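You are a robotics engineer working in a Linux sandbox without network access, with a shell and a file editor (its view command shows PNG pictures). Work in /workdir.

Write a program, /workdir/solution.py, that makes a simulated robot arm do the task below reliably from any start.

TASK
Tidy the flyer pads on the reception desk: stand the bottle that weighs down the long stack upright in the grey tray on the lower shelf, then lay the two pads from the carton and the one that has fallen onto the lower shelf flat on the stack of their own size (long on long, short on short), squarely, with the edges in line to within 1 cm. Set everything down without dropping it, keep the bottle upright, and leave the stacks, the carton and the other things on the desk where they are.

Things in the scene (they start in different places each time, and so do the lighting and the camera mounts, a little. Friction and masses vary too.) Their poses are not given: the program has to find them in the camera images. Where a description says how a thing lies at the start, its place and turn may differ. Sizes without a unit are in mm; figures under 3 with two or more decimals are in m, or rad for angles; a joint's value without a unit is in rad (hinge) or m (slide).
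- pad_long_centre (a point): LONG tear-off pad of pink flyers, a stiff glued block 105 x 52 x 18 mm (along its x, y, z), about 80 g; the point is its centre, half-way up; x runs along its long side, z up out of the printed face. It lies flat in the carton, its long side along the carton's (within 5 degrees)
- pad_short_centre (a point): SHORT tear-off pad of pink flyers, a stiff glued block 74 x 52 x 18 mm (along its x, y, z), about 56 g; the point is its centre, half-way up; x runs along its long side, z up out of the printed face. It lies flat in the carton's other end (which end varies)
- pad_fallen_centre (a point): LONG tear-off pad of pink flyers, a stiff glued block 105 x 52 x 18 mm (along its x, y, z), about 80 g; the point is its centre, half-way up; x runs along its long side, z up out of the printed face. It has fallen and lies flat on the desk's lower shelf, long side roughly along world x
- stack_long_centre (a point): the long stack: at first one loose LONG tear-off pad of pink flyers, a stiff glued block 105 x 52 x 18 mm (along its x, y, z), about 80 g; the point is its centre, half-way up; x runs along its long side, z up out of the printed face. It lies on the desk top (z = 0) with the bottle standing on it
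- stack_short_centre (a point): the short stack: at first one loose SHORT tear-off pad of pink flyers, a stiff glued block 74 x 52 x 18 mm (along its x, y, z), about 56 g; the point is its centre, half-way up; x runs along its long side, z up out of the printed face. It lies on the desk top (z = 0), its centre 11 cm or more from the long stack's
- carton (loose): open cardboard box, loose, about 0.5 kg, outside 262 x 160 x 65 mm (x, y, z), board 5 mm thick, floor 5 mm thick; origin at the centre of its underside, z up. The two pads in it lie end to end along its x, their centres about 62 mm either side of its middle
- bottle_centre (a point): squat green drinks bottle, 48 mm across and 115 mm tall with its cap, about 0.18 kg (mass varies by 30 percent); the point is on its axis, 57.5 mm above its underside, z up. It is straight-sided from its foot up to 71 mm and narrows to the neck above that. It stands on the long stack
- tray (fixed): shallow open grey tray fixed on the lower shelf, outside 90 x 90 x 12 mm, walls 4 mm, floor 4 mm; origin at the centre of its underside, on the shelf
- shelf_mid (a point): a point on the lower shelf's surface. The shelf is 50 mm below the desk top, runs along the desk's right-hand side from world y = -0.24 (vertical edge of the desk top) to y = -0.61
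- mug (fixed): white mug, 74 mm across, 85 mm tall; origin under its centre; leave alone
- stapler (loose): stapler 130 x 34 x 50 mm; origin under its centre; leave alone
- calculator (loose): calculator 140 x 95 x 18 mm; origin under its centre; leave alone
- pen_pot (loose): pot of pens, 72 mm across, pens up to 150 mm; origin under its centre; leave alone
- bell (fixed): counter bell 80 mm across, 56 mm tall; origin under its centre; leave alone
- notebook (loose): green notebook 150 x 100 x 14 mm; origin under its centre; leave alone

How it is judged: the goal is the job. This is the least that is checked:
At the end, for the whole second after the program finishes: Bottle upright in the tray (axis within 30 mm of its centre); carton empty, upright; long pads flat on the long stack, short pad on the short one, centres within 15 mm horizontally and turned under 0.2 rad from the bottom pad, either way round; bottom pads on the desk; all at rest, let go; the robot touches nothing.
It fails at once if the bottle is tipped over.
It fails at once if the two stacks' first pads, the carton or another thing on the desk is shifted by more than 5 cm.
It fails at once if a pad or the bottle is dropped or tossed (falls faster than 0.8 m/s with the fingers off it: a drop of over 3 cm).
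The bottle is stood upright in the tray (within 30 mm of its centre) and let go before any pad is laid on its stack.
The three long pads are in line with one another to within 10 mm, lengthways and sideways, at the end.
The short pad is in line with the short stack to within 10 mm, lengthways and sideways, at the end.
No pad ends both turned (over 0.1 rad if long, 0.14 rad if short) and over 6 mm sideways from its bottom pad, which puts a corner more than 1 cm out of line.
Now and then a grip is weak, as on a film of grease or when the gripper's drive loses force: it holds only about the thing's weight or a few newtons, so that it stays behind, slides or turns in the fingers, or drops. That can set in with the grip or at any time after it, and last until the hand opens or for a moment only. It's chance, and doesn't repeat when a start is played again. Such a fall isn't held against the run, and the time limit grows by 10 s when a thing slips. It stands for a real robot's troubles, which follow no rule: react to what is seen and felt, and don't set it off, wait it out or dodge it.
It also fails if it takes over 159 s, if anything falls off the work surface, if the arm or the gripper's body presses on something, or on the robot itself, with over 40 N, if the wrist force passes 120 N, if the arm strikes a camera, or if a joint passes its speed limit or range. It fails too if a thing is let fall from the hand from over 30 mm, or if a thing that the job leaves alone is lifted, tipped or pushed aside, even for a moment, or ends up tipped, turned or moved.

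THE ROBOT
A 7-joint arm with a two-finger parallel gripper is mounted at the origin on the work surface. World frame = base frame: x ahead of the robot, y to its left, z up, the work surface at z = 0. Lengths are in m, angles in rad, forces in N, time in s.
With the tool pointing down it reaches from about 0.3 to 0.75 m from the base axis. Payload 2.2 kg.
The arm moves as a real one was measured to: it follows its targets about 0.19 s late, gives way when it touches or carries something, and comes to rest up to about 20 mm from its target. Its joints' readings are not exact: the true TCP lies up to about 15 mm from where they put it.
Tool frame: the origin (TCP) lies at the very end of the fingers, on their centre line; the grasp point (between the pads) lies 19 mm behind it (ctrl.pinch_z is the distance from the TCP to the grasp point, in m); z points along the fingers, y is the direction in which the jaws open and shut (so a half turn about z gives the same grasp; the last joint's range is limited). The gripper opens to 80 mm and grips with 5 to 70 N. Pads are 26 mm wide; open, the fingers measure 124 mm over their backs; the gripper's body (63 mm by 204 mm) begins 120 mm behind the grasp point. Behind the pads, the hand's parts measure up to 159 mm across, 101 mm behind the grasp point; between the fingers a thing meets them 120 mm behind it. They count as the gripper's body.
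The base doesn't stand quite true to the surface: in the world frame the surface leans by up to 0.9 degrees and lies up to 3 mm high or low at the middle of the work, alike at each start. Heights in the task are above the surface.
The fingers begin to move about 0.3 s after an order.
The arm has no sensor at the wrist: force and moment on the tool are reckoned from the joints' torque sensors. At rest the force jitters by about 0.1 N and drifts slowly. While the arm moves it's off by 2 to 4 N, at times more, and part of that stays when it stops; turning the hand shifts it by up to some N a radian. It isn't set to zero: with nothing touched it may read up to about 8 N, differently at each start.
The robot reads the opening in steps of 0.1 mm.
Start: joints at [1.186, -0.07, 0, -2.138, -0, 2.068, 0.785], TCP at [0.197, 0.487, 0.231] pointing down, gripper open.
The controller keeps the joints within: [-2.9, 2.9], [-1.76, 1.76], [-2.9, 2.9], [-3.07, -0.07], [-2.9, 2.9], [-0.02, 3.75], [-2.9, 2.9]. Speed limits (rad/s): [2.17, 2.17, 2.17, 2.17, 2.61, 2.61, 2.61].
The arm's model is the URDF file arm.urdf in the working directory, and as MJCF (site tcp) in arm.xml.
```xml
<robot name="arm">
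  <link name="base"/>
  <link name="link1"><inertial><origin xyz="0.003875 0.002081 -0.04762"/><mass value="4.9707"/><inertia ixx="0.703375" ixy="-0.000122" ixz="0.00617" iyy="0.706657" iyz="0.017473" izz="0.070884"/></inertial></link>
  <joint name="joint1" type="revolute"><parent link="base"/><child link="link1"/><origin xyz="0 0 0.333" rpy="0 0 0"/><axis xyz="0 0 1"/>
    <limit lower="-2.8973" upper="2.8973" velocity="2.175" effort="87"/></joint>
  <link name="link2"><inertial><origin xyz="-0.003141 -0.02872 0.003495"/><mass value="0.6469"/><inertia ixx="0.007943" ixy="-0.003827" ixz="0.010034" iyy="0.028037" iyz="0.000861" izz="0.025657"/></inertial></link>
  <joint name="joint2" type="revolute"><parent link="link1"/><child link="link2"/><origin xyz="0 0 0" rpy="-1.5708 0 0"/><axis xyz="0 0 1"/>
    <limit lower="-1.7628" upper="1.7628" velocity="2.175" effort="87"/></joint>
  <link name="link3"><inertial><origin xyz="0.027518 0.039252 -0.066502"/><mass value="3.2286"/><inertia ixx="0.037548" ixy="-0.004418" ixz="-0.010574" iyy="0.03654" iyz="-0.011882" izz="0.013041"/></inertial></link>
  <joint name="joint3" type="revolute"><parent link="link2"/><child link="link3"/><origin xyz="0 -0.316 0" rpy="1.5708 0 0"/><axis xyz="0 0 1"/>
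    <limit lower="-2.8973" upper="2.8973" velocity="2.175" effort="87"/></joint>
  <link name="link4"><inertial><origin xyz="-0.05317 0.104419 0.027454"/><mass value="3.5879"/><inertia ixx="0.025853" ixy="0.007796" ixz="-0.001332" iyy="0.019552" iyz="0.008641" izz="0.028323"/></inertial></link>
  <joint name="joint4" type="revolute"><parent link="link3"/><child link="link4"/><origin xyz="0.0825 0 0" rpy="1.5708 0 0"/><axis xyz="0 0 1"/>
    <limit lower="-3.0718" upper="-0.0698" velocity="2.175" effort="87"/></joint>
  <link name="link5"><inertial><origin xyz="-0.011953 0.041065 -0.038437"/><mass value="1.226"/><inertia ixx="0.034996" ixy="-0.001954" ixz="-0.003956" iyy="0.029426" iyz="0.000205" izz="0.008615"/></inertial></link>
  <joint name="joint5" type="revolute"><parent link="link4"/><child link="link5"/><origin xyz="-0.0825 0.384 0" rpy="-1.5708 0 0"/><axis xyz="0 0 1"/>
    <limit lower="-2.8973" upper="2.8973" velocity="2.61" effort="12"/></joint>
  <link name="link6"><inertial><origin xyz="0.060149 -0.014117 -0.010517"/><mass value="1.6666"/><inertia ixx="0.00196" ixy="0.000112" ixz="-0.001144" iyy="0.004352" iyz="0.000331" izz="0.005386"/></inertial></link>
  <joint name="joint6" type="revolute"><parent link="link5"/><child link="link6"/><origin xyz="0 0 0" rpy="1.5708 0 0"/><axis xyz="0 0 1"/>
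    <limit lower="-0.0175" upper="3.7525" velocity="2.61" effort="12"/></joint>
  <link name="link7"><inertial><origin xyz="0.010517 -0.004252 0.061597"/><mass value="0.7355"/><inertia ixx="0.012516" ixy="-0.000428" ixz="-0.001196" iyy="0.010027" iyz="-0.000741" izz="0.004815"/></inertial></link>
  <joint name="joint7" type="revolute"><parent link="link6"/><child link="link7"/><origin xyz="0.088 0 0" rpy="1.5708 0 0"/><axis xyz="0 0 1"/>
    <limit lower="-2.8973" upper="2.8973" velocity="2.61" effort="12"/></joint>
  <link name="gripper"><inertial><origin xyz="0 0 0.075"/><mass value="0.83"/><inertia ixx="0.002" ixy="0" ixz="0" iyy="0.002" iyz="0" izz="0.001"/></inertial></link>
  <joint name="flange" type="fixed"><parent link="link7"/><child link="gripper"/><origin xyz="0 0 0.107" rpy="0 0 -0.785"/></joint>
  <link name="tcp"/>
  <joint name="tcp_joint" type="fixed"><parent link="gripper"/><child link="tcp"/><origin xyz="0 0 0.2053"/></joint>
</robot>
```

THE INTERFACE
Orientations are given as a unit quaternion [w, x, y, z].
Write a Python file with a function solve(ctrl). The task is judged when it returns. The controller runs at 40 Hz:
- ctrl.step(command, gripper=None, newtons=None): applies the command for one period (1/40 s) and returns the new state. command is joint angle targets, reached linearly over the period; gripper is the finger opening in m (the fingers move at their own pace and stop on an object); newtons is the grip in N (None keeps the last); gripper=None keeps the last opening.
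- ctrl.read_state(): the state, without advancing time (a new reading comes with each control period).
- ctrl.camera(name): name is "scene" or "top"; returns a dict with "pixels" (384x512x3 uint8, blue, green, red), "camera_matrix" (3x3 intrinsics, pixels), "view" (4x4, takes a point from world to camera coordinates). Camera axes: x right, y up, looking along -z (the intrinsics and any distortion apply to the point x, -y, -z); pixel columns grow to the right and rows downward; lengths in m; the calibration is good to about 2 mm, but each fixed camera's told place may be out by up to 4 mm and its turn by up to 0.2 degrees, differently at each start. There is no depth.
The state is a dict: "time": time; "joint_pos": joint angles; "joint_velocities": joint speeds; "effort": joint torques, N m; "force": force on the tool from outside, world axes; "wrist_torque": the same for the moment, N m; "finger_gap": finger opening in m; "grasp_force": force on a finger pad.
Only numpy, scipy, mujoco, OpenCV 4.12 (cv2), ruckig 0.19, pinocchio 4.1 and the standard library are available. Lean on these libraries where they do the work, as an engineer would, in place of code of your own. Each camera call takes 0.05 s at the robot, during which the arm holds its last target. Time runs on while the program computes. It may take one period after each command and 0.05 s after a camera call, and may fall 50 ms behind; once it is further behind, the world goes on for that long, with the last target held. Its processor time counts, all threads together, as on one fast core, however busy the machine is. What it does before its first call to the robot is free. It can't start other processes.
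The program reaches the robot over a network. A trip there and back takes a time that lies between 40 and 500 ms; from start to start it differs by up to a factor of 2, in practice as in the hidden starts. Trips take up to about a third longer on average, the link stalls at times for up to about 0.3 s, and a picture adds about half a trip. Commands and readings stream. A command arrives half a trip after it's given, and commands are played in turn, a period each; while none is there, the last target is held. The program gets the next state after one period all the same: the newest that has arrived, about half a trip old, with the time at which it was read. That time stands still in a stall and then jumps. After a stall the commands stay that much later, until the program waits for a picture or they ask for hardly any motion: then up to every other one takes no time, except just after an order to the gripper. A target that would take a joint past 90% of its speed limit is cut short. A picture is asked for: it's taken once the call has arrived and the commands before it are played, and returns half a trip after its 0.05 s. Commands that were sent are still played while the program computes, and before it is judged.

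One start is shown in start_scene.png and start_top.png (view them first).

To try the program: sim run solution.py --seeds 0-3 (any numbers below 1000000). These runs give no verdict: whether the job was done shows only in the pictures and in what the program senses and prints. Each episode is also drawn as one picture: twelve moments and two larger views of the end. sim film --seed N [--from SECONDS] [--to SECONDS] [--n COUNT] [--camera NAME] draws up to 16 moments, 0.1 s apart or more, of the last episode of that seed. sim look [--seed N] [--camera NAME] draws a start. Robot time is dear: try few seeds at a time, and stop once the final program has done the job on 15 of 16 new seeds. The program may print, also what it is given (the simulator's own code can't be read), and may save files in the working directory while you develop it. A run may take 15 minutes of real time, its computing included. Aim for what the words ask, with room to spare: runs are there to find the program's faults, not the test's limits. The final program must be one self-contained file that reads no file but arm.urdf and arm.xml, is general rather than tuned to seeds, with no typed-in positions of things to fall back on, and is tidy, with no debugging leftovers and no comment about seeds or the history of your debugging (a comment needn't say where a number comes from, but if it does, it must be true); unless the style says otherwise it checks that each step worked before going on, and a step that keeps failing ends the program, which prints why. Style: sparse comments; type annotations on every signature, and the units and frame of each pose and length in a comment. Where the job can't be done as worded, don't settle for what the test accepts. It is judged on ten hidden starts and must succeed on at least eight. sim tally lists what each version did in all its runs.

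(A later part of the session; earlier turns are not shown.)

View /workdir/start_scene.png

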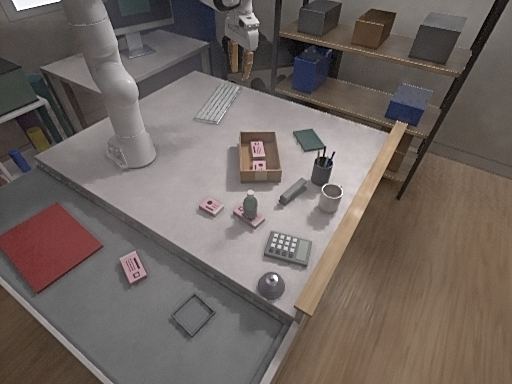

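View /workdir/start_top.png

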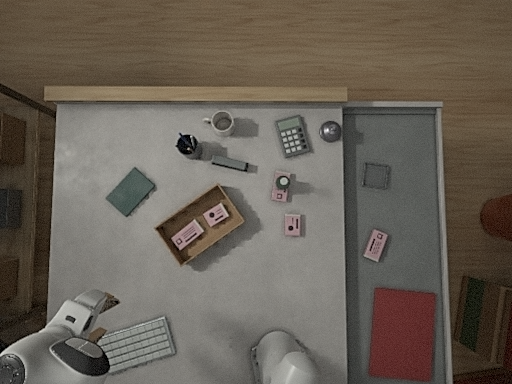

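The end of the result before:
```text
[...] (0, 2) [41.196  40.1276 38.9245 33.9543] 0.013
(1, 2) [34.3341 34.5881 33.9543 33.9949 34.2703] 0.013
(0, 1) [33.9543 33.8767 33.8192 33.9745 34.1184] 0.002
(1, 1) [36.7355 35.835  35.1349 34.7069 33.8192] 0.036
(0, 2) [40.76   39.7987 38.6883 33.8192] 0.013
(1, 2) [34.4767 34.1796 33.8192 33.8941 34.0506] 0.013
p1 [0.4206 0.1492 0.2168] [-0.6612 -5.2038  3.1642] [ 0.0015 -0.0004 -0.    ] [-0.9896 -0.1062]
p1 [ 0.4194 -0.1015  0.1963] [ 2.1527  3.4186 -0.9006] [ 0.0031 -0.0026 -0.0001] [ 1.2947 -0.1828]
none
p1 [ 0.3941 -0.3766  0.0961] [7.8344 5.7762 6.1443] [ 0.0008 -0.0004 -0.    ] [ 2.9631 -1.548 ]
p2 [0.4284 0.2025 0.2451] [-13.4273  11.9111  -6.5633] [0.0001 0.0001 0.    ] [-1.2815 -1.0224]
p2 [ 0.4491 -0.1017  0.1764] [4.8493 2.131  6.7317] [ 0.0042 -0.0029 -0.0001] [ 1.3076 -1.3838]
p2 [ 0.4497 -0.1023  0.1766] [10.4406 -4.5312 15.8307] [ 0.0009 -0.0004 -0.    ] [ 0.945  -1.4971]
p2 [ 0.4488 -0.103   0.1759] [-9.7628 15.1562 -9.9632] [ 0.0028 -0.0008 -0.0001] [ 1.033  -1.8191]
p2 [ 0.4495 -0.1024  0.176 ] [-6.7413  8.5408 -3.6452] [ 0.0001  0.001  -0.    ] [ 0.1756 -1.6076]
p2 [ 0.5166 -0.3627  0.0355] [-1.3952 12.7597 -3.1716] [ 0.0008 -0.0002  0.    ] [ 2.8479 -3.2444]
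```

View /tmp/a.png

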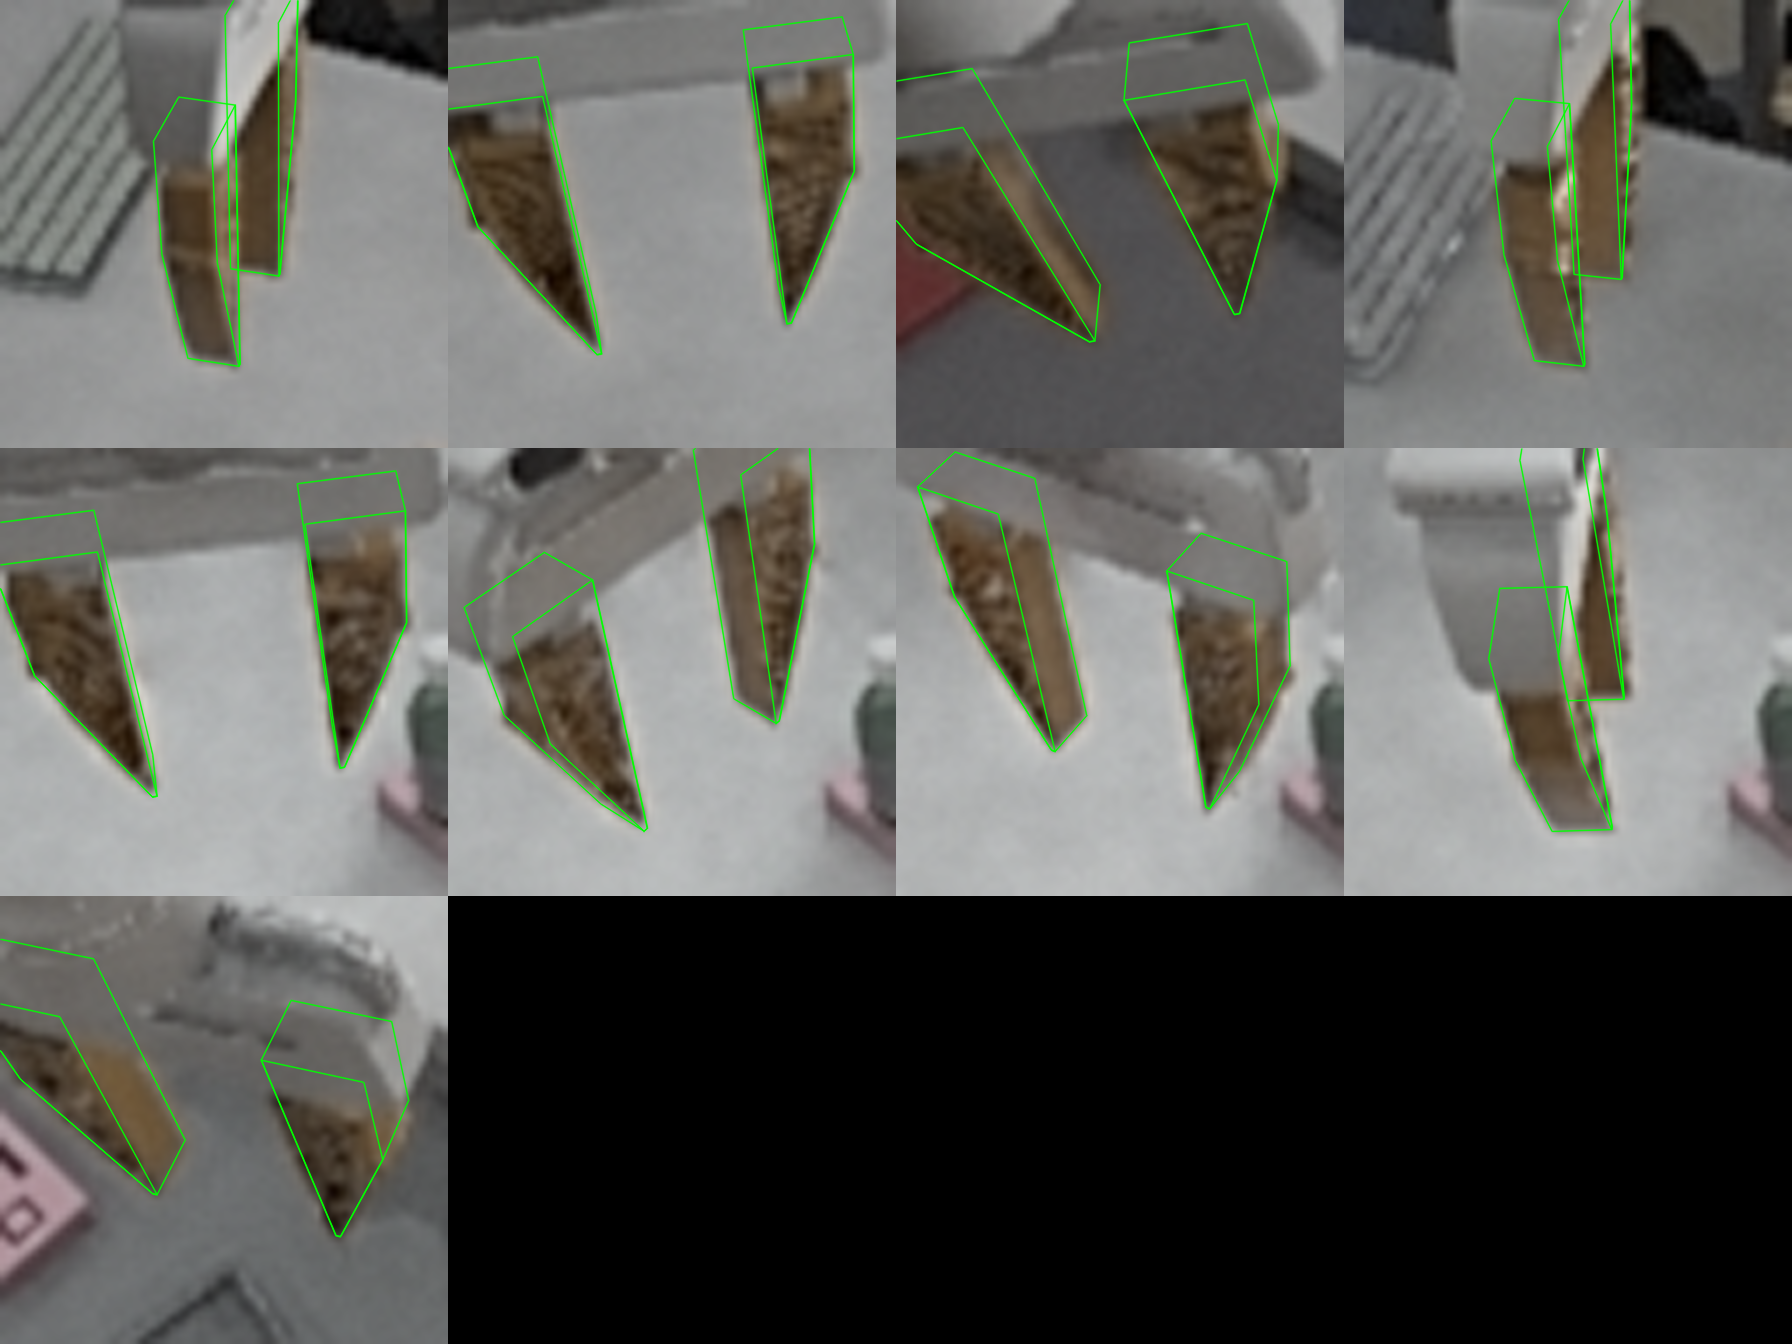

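```bash
cd /workdir; python - <<'E'
s=open('dev/src/a_head.py').read()
a=s.index("# Sections through");b=s.index("def finger_faces")
s=s[:a]+'''# A finger's thickness at three distances from its end, and its half width, m.
FINGER_BACKS, FINGER_THICKNESS = (0.0, 0.080, 0.139), (0.002, 0.036, 0.040)
FINGER_HALF_WIDTH = 0.013


def finger_body(side: float, gap: float) -> Array:
    """Corners of one finger (side = 1 or -1), m, tool frame."""
    return np.vstack([block((-FINGER_HALF_WIDTH, FINGER_HALF_WIDTH),
                            (side * gap / 2, side * (gap / 2 + thickness)), (-back,))
                      for back, thickness in zip(FINGER_BACKS, FINGER_THICKNESS)])


'''+s[b:]
open('dev/src/a_head.py','w').write(s)
E
cat > dev/src/d_find.py <<'E'
# ---------------------------------------------------------------- finding the things

PINK, GREEN, BROWN = 0.042, -0.035, 0.12  # thresholds on Picture.magenta and Picture.orange
GOOD_MATCH = 0.6
ON_PLANE = {X: 0.01, Y: 0.01, YAW: 0.2}  # freedom of a thing that lies on a known level


@dataclass(eq=False)
class Pad:
    length: float  # m
    pose: Pose

    def solid(self) -> Array:
        return apply(self.pose, pad_body(self.length))


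def fit_pad(views: Sequence[tuple[Picture, Array]], pad: Pad, freedom: dict[int, float],
            below: Sequence[Pad] = ()) -> Pose:
    """`below` lists the pads of the stack under this one, bottom first."""
    backdrop = [(name, apply(other.pose, corners)) for other in reversed(below)
                for name, corners in pad_faces(other.length,
                                               other.pose.actInv(views[0][0].camera.eye))[-3:]]
    return fit_pose(views, lambda eye: pad_faces(pad.length, eye), pad.pose, freedom, backdrop)


def in_carton(carton: Pose, point: Array) -> bool:
    x, y, _ = np.abs(carton.actInv(point))
    return bool(x < CARTON_LENGTH / 2 and y < CARTON_WIDTH / 2)


def floor_under(point: Array, carton: Pose) -> float:
    """Level of the shelf, the desk or the carton's floor, m."""
    if point[Y] < DESK_EDGE_Y:
        return SHELF_Z
    return BOARD if in_carton(carton, point) else 0.0


def find_carton(top: Picture) -> Pose:
    for pixels in top.blobs((top.orange > BROWN) & (top.magenta < 0.08), 500)[:1]:
        hull = cv2.convexHull(pixels.astype(np.int32))[:, 0]
        rim, base = (top.camera.lift(hull, z)[:, :2].astype(np.float32)
                     for z in (CARTON_HEIGHT, 0.0))
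        _, footprint = cv2.intersectConvexConvex(rim * 1000, base * 1000)
        centre, size, degrees = cv2.minAreaRect(footprint)
        if np.allclose(np.sort(size) / 1000, (CARTON_WIDTH, CARTON_LENGTH), atol=0.025):
            yaw = np.radians(degrees) + (np.pi / 2 if size[0] < size[1] else 0.0)
            return flat_pose(centre[0] / 1000, centre[1] / 1000, 0.0, yaw)
    raise StepFailed("the carton was not found")


def find_tray(scene: Picture) -> Pose:
    """The centre of the tray's floor, from the square of dark lines that its walls make."""
    wall_z, wall_offset = SHELF_Z + 0.007, TRAY_SIZE / 2 - 0.002
    plane = flat_pose((AREA_MIN[X] + AREA_MAX[X]) / 2, (DESK_EDGE_Y + SHELF_EDGE_Y) / 2, wall_z)
    half = np.array([AREA_MAX[X] - AREA_MIN[X], DESK_EDGE_Y - SHELF_EDGE_Y]) / 2
    coloured = cv2.dilate((scene.magenta > PINK).astype(np.float32), np.ones((5, 5)))
    grey = scene.rectify(scene.grey, plane, half)
    lines = cv2.morphologyEx(grey, cv2.MORPH_BLACKHAT, np.ones((9, 9))) / np.median(grey)
    lines = np.minimum(lines, 0.25) * (1 - scene.rectify(coloured, plane, half))
    lines = cv2.copyMakeBorder(lines, 36, 36, 36, 36, cv2.BORDER_CONSTANT)
    x, y = np.meshgrid(*[np.arange(-36, 37) * MAP_STEP] * 2)
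    best = (0.0, plane)
    for yaw in np.arange(0, np.pi / 2, 0.06):
        radius = np.maximum(np.abs(x * np.cos(yaw) + y * np.sin(yaw)),
                            np.abs(y * np.cos(yaw) - x * np.sin(yaw)))
        square = np.exp(-0.5 * ((radius - wall_offset) / 0.004) ** 2).astype(np.float32)
        _, peak, _, spot = cv2.minMaxLoc(cv2.matchTemplate(lines, square, cv2.TM_CCOEFF_NORMED))
        if peak > best[0]:
            best = (peak, plane * flat_pose(*(np.array(spot) * MAP_STEP - half), 0.0, yaw))
    if best[0] < 0.4:
        raise StepFailed("the tray was not found")
    return at_height(best[1], SHELF_Z + TRAY_FLOOR)


def triangulate(a: Camera, pixel_a: Array, b: Camera, pixel_b: Array) -> tuple[Array, float]:
    """The point nearest both rays, and by how much they miss each other (m)."""
    ray_a, ray_b = a.lift(pixel_a[None], 0.0)[0] - a.eye, b.lift(pixel_b[None], 0.0)[0] - b.eye
    along = np.linalg.lstsq(np.c_[ray_a, -ray_b], b.eye - a.eye, rcond=None)[0]
    on_a, on_b = a.eye + along[0] * ray_a, b.eye + along[1] * ray_b
    return (on_a + on_b) / 2, float(np.linalg.norm(on_a - on_b))


def find_pads_from_above(top: Picture, carton: Pose, hidden: list[Array]) -> list[Pad]:
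    """Pads by their print, each taken to lie flat on the floor beneath it."""
    pink = (top.magenta > PINK) & (top.orange < BROWN + 0.02)
    pink = cv2.morphologyEx(pink.astype(np.uint8), cv2.MORPH_CLOSE, np.ones((3, 3)))
    pads: list[Pad] = []
    for _ in range(2):  # pads that touch or overlap make one patch
        clear = top.clear_of(hidden + [pad.solid() for pad in pads])
        for pixels in top.blobs(pink & clear, 100):
            z = floor_under(top.camera.lift(pixels, 0.0).mean(axis=0), carton) + PAD_HEIGHT
            (x, y), size = cv2.minEnclosingCircle(
                top.camera.lift(pixels, z)[:, :2].astype(np.float32))
            guesses = [flat_pose(x, y, z, yaw) for yaw in np.arange(-np.pi, np.pi, 0.15)]
            matches = {length: match_print(top, clear, length, guesses,
                                           float(np.clip(size - 0.035, 0.02, 0.07)))
                       for length in (LONG, SHORT)}
            length = max(matches, key=lambda key: matches[key][0])
            if matches[length][0] > GOOD_MATCH:
                pad = Pad(length, matches[length][1])
                pads.append(Pad(length, fit_pad([(top, clear)], pad, ON_PLANE)))
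    return pads


E
cat > dev/t1.py <<'E'
exec(open('dev/fing.py').read().split("if __name__")[0]);exec(open('dev/src/d_find.py').read())
ims=[];i2=[]
for k,s in enumerate(starts()):
    t=time.time();top,sc=pic(s[0][1]),pic(s[1][1])
    car=find_carton(top);t1=time.time();tray=find_tray(sc);t2=time.time();pads=find_pads_from_above(top,car,[]);t3=time.time()
    print(k+1,'t',np.array([t1-t,t2-t1,t3-t2]),'tray',tray.translation)
    for p in pads:
        cl=sc.clear_of(carton_walls(car,sc.camera.eye))
        sco,ps=match_print(sc,cl,p.length,[p.pose],.016);ps=fit_pad([(sc,cl)],Pad(p.length,ps),ON_PLANE)
        print('   ',p.length,p.pose.translation,round(match_print(top,top.clear_of([]),p.length,[p.pose],.002)[0],2),round(sco,2),np.round(1000*(ps.translation-p.pose.translation)[:2],1),round(yaw_of(ps)-yaw_of(p.pose),3),np.round(car.actInv(p.pose.translation)[:2]*1000) if in_carton(car,p.pose.translation) else '')
    for P_ in(top,sc):
        print('    green',[(len(b),round(float(P_.magenta[b[:,1],b[:,0]].min()),2),int(np.median(P_.grey[b[:,1],b[:,0]]))) for b in P_.blobs(P_.magenta<GREEN,15)])
    ims.append(draw(sc,[('',block((-.045,.045),(-.045,.045),(.008,)))],tray,28,4))
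    i2.append(draw(top,[('',block((-.131,.131),(-.08,.08),(.065,)))],car,56,2))
cv2.imwrite('/tmp/a.png',grid(ims+i2,9))
E
OMP_NUM_THREADS=1 python dev/t1.py
```

View /tmp/a.png

```text
1 t [0.2882 0.1097 8.2086] tray [ 0.592 -0.362 -0.046]
    0.105 [0.5358 0.2207 0.023 ] 0.91 0.75 [  6.4 -11.1] -0.008 [-62.  -1.]
    0.105 [ 0.4512 -0.3874 -0.032 ] 0.91 0.88 [  7.3 -10.4] 0.001 
    0.074 [0.6553 0.2486 0.023 ] 0.73 0.58 [ 4.  -7.5] -0.024 [61.  3.]
    0.074 [0.5776 0.0518 0.018 ] 0.96 0.96 [ 6.  -9.2] 0.011 
    green [(1206, -0.1, 64), (109, -0.05, 119), (80, -0.09, 49)]
    green [(430, -0.13, 59), (134, -0.05, 117), (132, -0.1, 59)]
2 t [0.0689 0.0969 4.9048] tray [ 0.52  -0.428 -0.046]
    0.105 [0.5127 0.3211 0.023 ] 0.9 0.78 [-4.2  0.6] -0.006 [62.  6.]
    0.105 [ 0.3628 -0.3918 -0.032 ] 0.88 0.89 [ 0.  -0.8] -0.004 
    0.074 [0.6248 0.2693 0.023 ] 0.94 0.83 [-6.2  1.9] -0.019 [-61.  -0.]
    0.074 [ 0.5418 -0.075   0.018 ] 0.96 0.94 [-3.1 -0.1] 0.009 
    green [(1164, -0.08, 64), (27, -0.06, 67)]
    green [(401, -0.08, 58), (147, -0.05, 133), (89, -0.07, 71)]
3 t [0.0284 0.0769 7.5048] tray [ 0.598 -0.334 -0.046]
    0.105 [0.5353 0.1987 0.023 ] 0.76 0.78 [ 2.  -4.7] 0.002 [-61.   4.]
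    0.105 [ 0.4868 -0.3677 -0.032 ] 0.92 0.83 [ 5.  -5.3] 0.022 
    0.074 [0.4177 0.2316 0.023 ] 0.96 0.91 [ 1.9 -5.8] 0.015 [61.  6.]
    0.074 [0.4624 0.0457 0.018 ] 0.96 0.94 [ 2.6 -5.6] 0.007 
    green [(1202, -0.09, 75), (88, -0.04, 121), (60, -0.08, 55)]
    green [(410, -0.12, 63), (114, -0.08, 62), (90, -0.05, 122)]
4 t [0.036  0.0836 5.3666] tray [ 0.554 -0.442 -0.046]
    0.105 [0.6068 0.3084 0.023 ] 0.87 0.71 [-2.3  4.2] 0.012 [-64.  -1.]
    0.105 [ 0.3651 -0.3897 -0.032 ] 0.91 0.93 [ 4.4 -3.8] 0.021 
    0.074 [0.4911 0.3528 0.023 ] 0.94 0.84 [-2.3  3.1] 0.004 [59.  6.]
    0.074 [ 0.6395 -0.1577  0.018 ] 0.97 0.95 [1.4 1.1] 0.025 
    green [(1058, -0.08, 68), (126, -0.12, 73)]
    green [(281, -0.05, 88), (145, -0.05, 131), (125, -0.11, 74)]
Traceback (most recent call last):
  File "/workdir/dev/t1.py", line 5, in <module>
    car=find_carton(top);t1=time.time();tray=find_tray(sc);t2=time.time();pads=find_pads_from_above(top,car,[]);t3=time.time()
  File "<string>", line 48, in find_carton
StepFailed: the carton was not found
```

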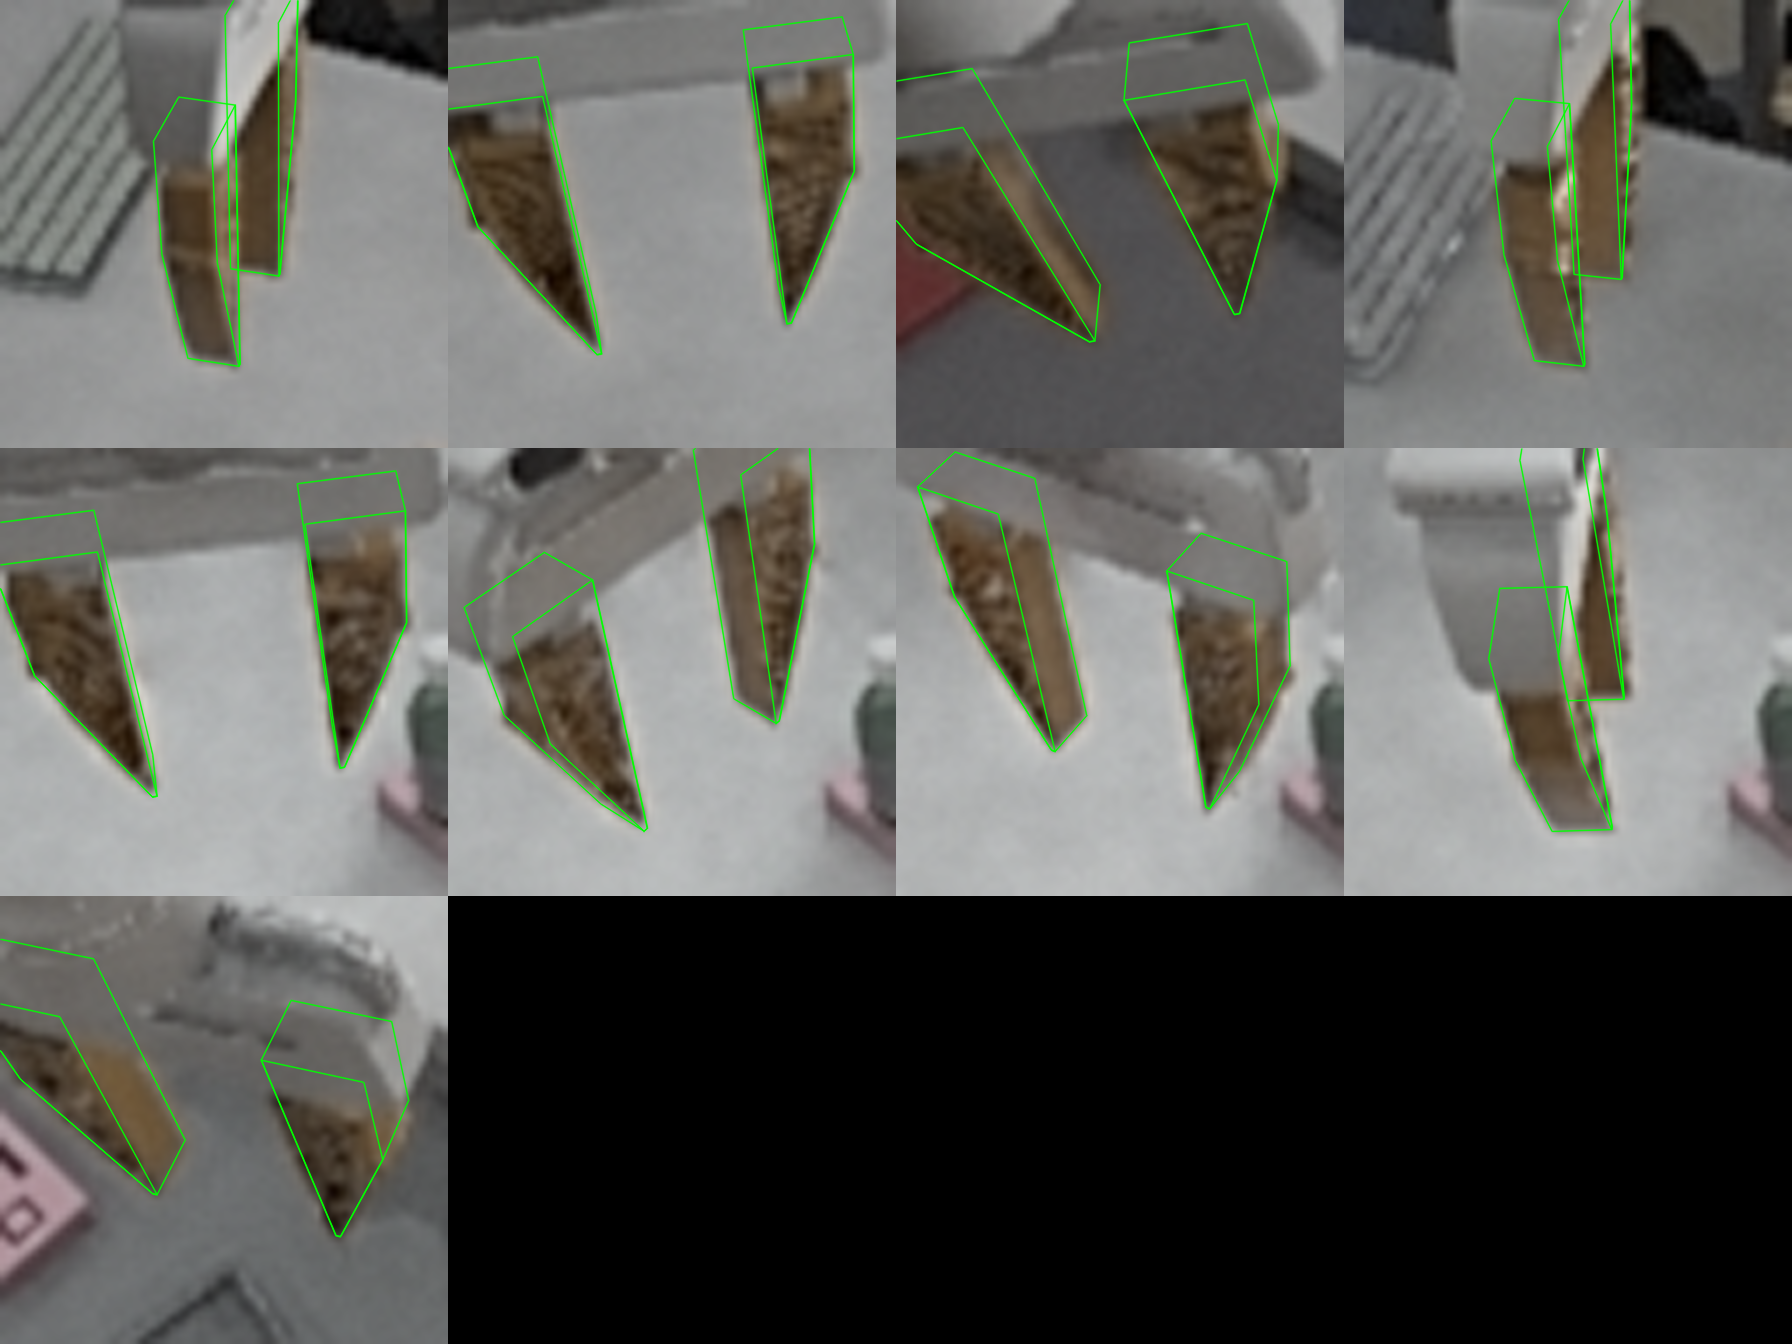

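```bash
cd /workdir; rm /tmp/a.png; cat > /tmp/t.py <<'E'
exec(open('dev/fing.py').read().split("if __name__")[0]);exec(open('dev/src/d_find.py').read())
S=starts()
top=pic(S[0][0][1]);cl=top.clear_of([])
for nt in (4,1):
  cv2.setNumThreads(nt)
  for f in (lambda:top.rectify(top.grey,flat_pose(.5,0,0),(.07,.045)),lambda:cv2.matchTemplate(top.grey[:45,:71],TEMPLATES[LONG],cv2.TM_CCORR),lambda:cv2.matchTemplate(top.grey[:45,:71],TEMPLATES[LONG],cv2.TM_CCOEFF_NORMED),lambda:pic(S[0][0][1])):
    t=time.process_time()
    for i in range(50):f()
    print(nt,(time.process_time()-t)/50*1000)
ims=[]
for k in range(18):
    top,sc=pic(S[k][0][1]),pic(S[k][1][1])
    g=lambda p,a,s:np.clip(128+p.rectify(a,flat_pose(.52,.12,0,np.pi/2),(.42,.22),.004)*s,0,255).astype(np.uint8)
    ims+=[g(top,top.orange,600),g(top,top.magenta,1500),g(sc,sc.magenta,1500)]
cv2.imwrite('/tmp/a.png',grid(ims,9))
E
OMP_NUM_THREADS=1 python /tmp/t.py
```

View /tmp/a.png

```text
4 0.11529424000000343
4 3.4579260599999984
4 3.4730383
4 26.532733040000004
1 0.09822653999999709
1 2.417422140000003
1 2.358102620000002
1 18.20225359999999
```

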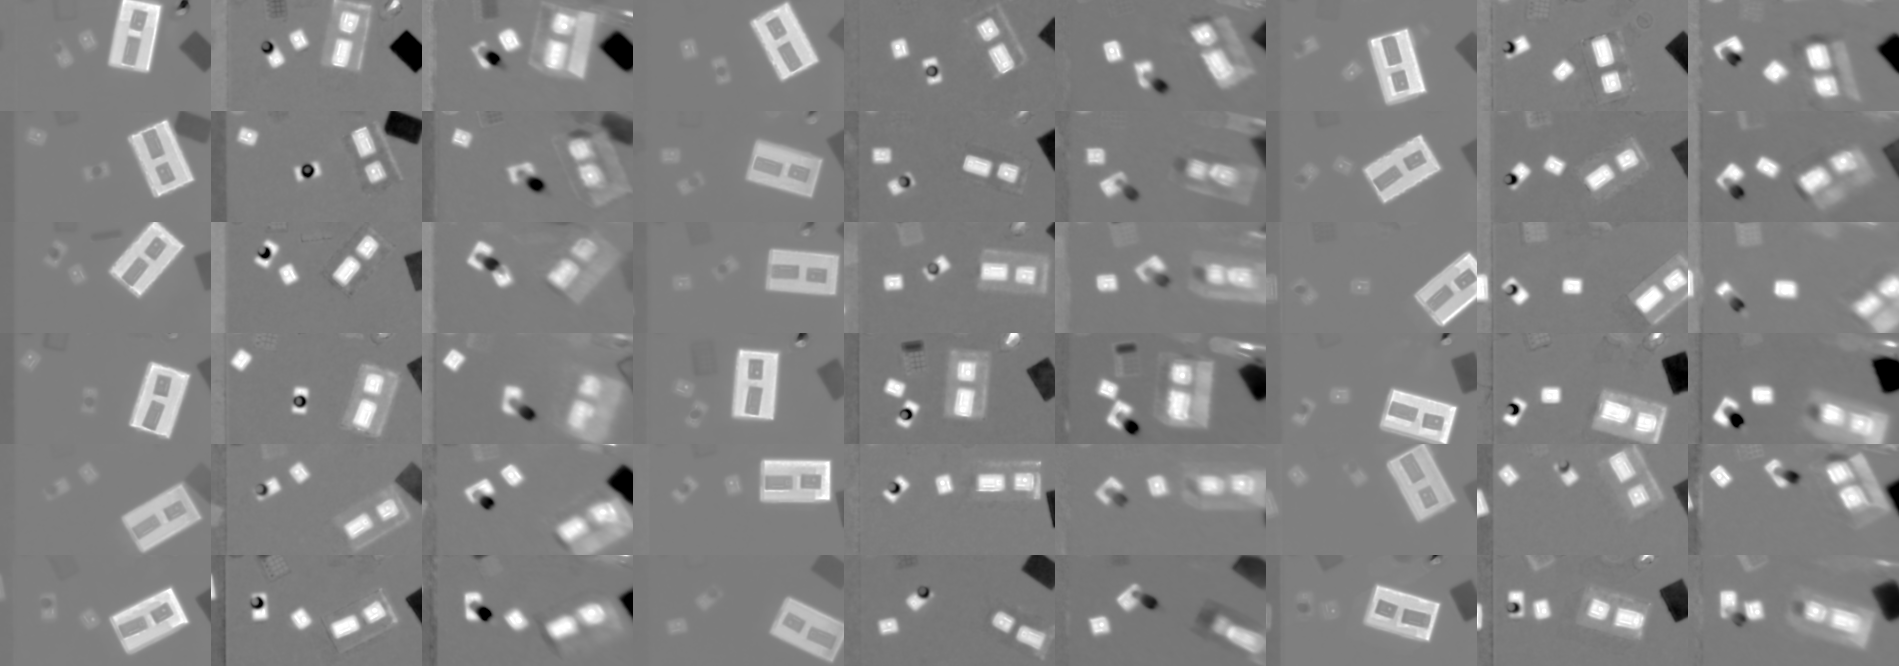

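```bash
cd /workdir; python - <<'E'
s=open('dev/src/a_head.py').read()
s=s.replace("from scipy.optimize","from scipy import fft\nfrom scipy.optimize")
s=s.replace("X, Y, Z, ROLL","cv2.setNumThreads(1)\n\nX, Y, Z, ROLL") if 0 else s
open('dev/src/a_head.py','w').write(s)
s=open('dev/src/b_vision.py').read()
a=s.index("    ones, usable = np.ones_like");
s=s[:a]+'''    usable = clear.astype(np.float32)
    mask = np.array([picture.rectify(usable, guess, half) for guess in guesses])
    grey = np.array([picture.rectify(picture.grey, guess, half) for guess in guesses]) / 150
    size = [fft.next_fast_len(n, real=True) for n in mask.shape[1:]]
    masks, greys, squares = (fft.rfft2(mask * grey ** power, size) for power in range(3))

    def window_sum(spectra: Array, power: int) -> Array:
        sums = fft.irfft2(spectra * fft.rfft2(template ** power, size).conj(), size)
        return sums[:, :2 * cells + 1, :2 * cells + 1]

    # Normalised correlation over the pixels that are not hidden.
    count = np.maximum(window_sum(masks, 0), 1.0)
    sum_grey, sum_print = window_sum(greys, 0), window_sum(masks, 1)
    score = (window_sum(greys, 1) - sum_grey * sum_print / count) / np.sqrt(
        np.maximum(window_sum(squares, 0) - sum_grey ** 2 / count, 0.3)
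        * np.maximum(window_sum(masks, 2) - sum_print ** 2 / count, 3.0))
    score *= np.minimum(1.0, count / (0.4 * template.size))
    best, row, column = np.unravel_index(np.argmax(score), score.shape)
    return float(score.max()), guesses[best] * flat_pose((column - cells) * MAP_STEP,
                                                         (row - cells) * MAP_STEP, 0.0)


'''
s=s.replace('''    def __init__(self, intrinsics: Array, pose: Pose) -> None:
        self.intrinsics, self.pose = intrinsics, pose  # pose: camera frame in the desk frame
''','''    def __init__(self, intrinsics: Array, pose: Pose, saturation: float = 1.0) -> None:
        self.intrinsics, self.pose = intrinsics, pose  # pose: camera frame in the desk frame
        self.saturation = saturation
''')
s=s.replace('''        total = blue + green + red + 30
''','''        total = (blue + green + red + 30) * camera.saturation
''')
s=s.replace('''    def clear_of(''','''    def pad_magenta(self) -> float:
        """The magenta of the pinkest 80 cm2 of the work area, which is pad."""
        magenta, orange = (self.rectify(image, AREA, AREA_HALF, 0.004)
                           for image in (self.magenta, self.orange))
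        return float(np.sort((magenta * (orange < 1.3 * magenta)).ravel())[-500])

    def clear_of(''')
s=s.replace('''MAP_STEP = 0.002  # side of a cell in a rectified picture, m
''','''MAP_STEP = 0.002  # side of a cell in a rectified picture, m
AREA, AREA_HALF = flat_pose(*(AREA_MIN + AREA_MAX) / 2, 0.0), (AREA_MAX - AREA_MIN) / 2
''')
open('dev/src/b_vision.py','w').write(s)
s=open('dev/src/d_find.py').read()
s=s.replace("PINK, GREEN, BROWN = 0.042, -0.035, 0.12  # thresholds on Picture.magenta and Picture.orange","PAD_MAGENTA = 0.08  # colours are scaled to give the pads this much\nPINK, BROWN = 0.04, 0.11  # thresholds on Picture.magenta and Picture.orange")
a=s.index("def triangulate");b=s.index("def find_pads_from_above")
s=s[:a]+'''def find_standing_bottle(top: Picture, scene: Picture) -> Pose | None:
    """Where both cameras see a green shoulder, and the top one a white cap on it."""
    step = 0.004
    best = (0.35, None)
    for z in np.arange(SHELF_Z, 0.03, 0.01):
        shoulder, cap = at_height(AREA, z + 0.08), at_height(AREA, z + BOTTLE_HEIGHT)
        green_above, green_aside, dark, white = (
            cv2.blur(picture.rectify(image, plane, AREA_HALF, step), (cells, cells))
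            for picture, image, plane, cells in ((top, -top.magenta, shoulder, 9),
                                                 (scene, -scene.magenta, shoulder, 7),
                                                 (top, top.grey, shoulder, 11),
                                                 (top, top.grey, cap, 4)))
        score = np.cbrt(np.clip(green_above / 0.04, 0, 1.5) * np.clip(green_aside / 0.06, 0, 1.5)
                        * np.clip((white / (dark + 10) - 1) / 0.5, 0, 1.5))
        _, peak, _, spot = cv2.minMaxLoc(score)
        if peak > best[0]:
            best = (peak, shifted(AREA, *(np.array(spot) * step - AREA_HALF), z))
    if best[1] is None:
        return None
    views = [(picture, picture.clear_of([])) for picture in (top, scene)]
    return fit_pose(views, bottle_faces, best[1],
                    {X: 0.01, Y: 0.01, Z: 0.01, ROLL: 0.03, PITCH: 0.03})


'''+s[b:]
s+='''def align_cameras(top: Camera, scene: Camera,
                  pairs: list[tuple[Pose, Pose]]) -> tuple[Camera, Camera, Pose]:
    """Correct the cameras and the desk's lean so that both cameras put the pads at one place.

    `pairs` holds each pad as the two cameras see it at its known height. The pose returned is
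    that of the robot's base.
    """
    sigmas = np.array(([0.0025] * 3 + [0.002] * 3) * 2 + [0.002, 0.008, 0.008])

    def corrected(values: Array) -> tuple[Camera, Camera, Pose]:
        base = AREA * twist(np.r_[0.0, 0.0, values[12:], 0.0]) * AREA.inverse()
        first, second = (Camera(camera.intrinsics, base * camera.pose * twist(change),
                                camera.saturation)
                         for camera, change in ((top, values[:6]), (scene, values[6:12])))
        return first, second, base

    def misfit(scaled: Array) -> Array:
        first, second, _ = corrected(scaled * sigmas)
        gaps = [first.lift(top.project(a.translation[None]), a.translation[Z])[0, :2]
                - second.lift(scene.project(b.translation[None]), b.translation[Z])[0, :2]
                for a, b in pairs]
        return np.r_[np.ravel(gaps) / 0.0008, scaled]

    return corrected(least_squares(misfit, np.zeros(15), loss="soft_l1", f_scale=2).x * sigmas)


'''
open('dev/src/d_find.py','w').write(s)
E
cat > dev/t1.py <<'E'
exec(open('dev/fing.py').read().split("if __name__")[0]);exec(open('dev/src/d_find.py').read())
cv2.setNumThreads(1)
ims=[];i2=[];i3=[];acc={LONG:[],SHORT:[]};accb=[]
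for k,s in enumerate(starts()):
    t=time.time();top,sc=pic(s[0][1]),pic(s[1][1])
    for p in(top,sc):p.camera.saturation=p.pad_magenta()/PAD_MAGENTA
    top,sc=Picture(s[0][1]['pixels'],top.camera),Picture(s[1][1]['pixels'],sc.camera)
    car=find_carton(top);t1=time.time();tray=find_tray(sc);t2=time.time();bot=find_standing_bottle(top,sc);t3=time.time();B=[apply(bot,bottle_body())];pads=find_pads_from_above(top,car,B);t4=time.time()
    print(k+1,'sat',round(top.camera.saturation,2),round(sc.camera.saturation,2),'t',np.diff([t,t1,t2,t3,t4]),'tray',tray.translation)
    pairs=[];info=[]
    for p in pads:
        cl=sc.clear_of(carton_walls(car,sc.camera.eye)+B)
        sco,ps=match_print(sc,cl,p.length,[p.pose],.018);ps=fit_pad([(sc,cl)],Pad(p.length,ps),ON_PLANE)
        if sco>.6:pairs.append((p.pose,ps))
        info.append((p,ps,sco))
        if sco>.85 and not in_carton(car,ps.translation):acc[p.length].append(sc.rectify(sc.image,ps,(.06,.035),.0002))
    a,b,base=align_cameras(top.camera,sc.camera,pairs)
    for p,ps,sco in info:
        z=ps.translation[2];d=b.lift(sc.camera.project(ps.translation[None]),z)-a.lift(top.camera.project(p.pose.translation[None]),z)
        print('   ',p.length,p.pose.translation,round(match_print(top,top.clear_of(B),p.length,[p.pose],.002)[0],2),round(sco,2),np.round(1000*(ps.translation-p.pose.translation)[:2],1),np.round(1000*d[0,:2],1),round(yaw_of(ps)-yaw_of(p.pose),3),np.round(car.actInv(p.pose.translation)[:2]*1000) if in_carton(car,p.pose.translation) else '')
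    top,sc=Picture(s[0][1]['pixels'],a),Picture(s[1][1]['pixels'],b);bot=find_standing_bottle(top,sc);tray=find_tray(sc);car=find_carton(top)
    print('    base',pin.log3(base.rotation),base.act(AREA.translation)[2].round(4),'bottle',bot.translation,round(tilt_of(bot),3))
    ims.append(draw(sc,[('',block((-.045,.045),(-.045,.045),(.008,)))],tray,28,4))
    i2.append(draw(top,[('',block((-.131,.131),(-.08,.08),(.065,)))],car,56,2))
    i3.append(np.hstack([draw(p,[('',bottle_body())],bot,16,7,bot.act(np.array([0,0,.06]))) for p in (top,sc)]))
    d=sc.camera.eye-bot.translation;yw=np.arctan2(d[1],d[0]);accb.append(sc.rectify(sc.image,flat_pose(*bot.translation[:2],.018+.06,yw+np.pi/2)*twist([0,0,0,-np.pi/2,0,0]),(.04,.11),.0003))
cv2.imwrite('/tmp/a.png',np.vstack([grid(ims+i2,8),grid(i3,4)]))
m=[np.median(v,0).astype(np.uint8) for v in acc.values()];mb=np.median(accb,0).astype(np.uint8)
cv2.imwrite('/tmp/b.png',np.hstack([np.vstack(m),mb[:702]]))
E
OMP_NUM_THREADS=1 python dev/t1.py
```

View /tmp/a.png

View /tmp/b.png

```text
Traceback (most recent call last):
  File "/workdir/dev/t1.py", line 8, in <module>
    car=find_carton(top);t1=time.time();tray=find_tray(sc);t2=time.time();bot=find_standing_bottle(top,sc);t3=time.time();B=[apply(bot,bottle_body())];pads=find_pads_from_above(top,car,B);t4=time.time()
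  File "<string>", line 49, in find_carton
StepFailed: the carton was not found
```

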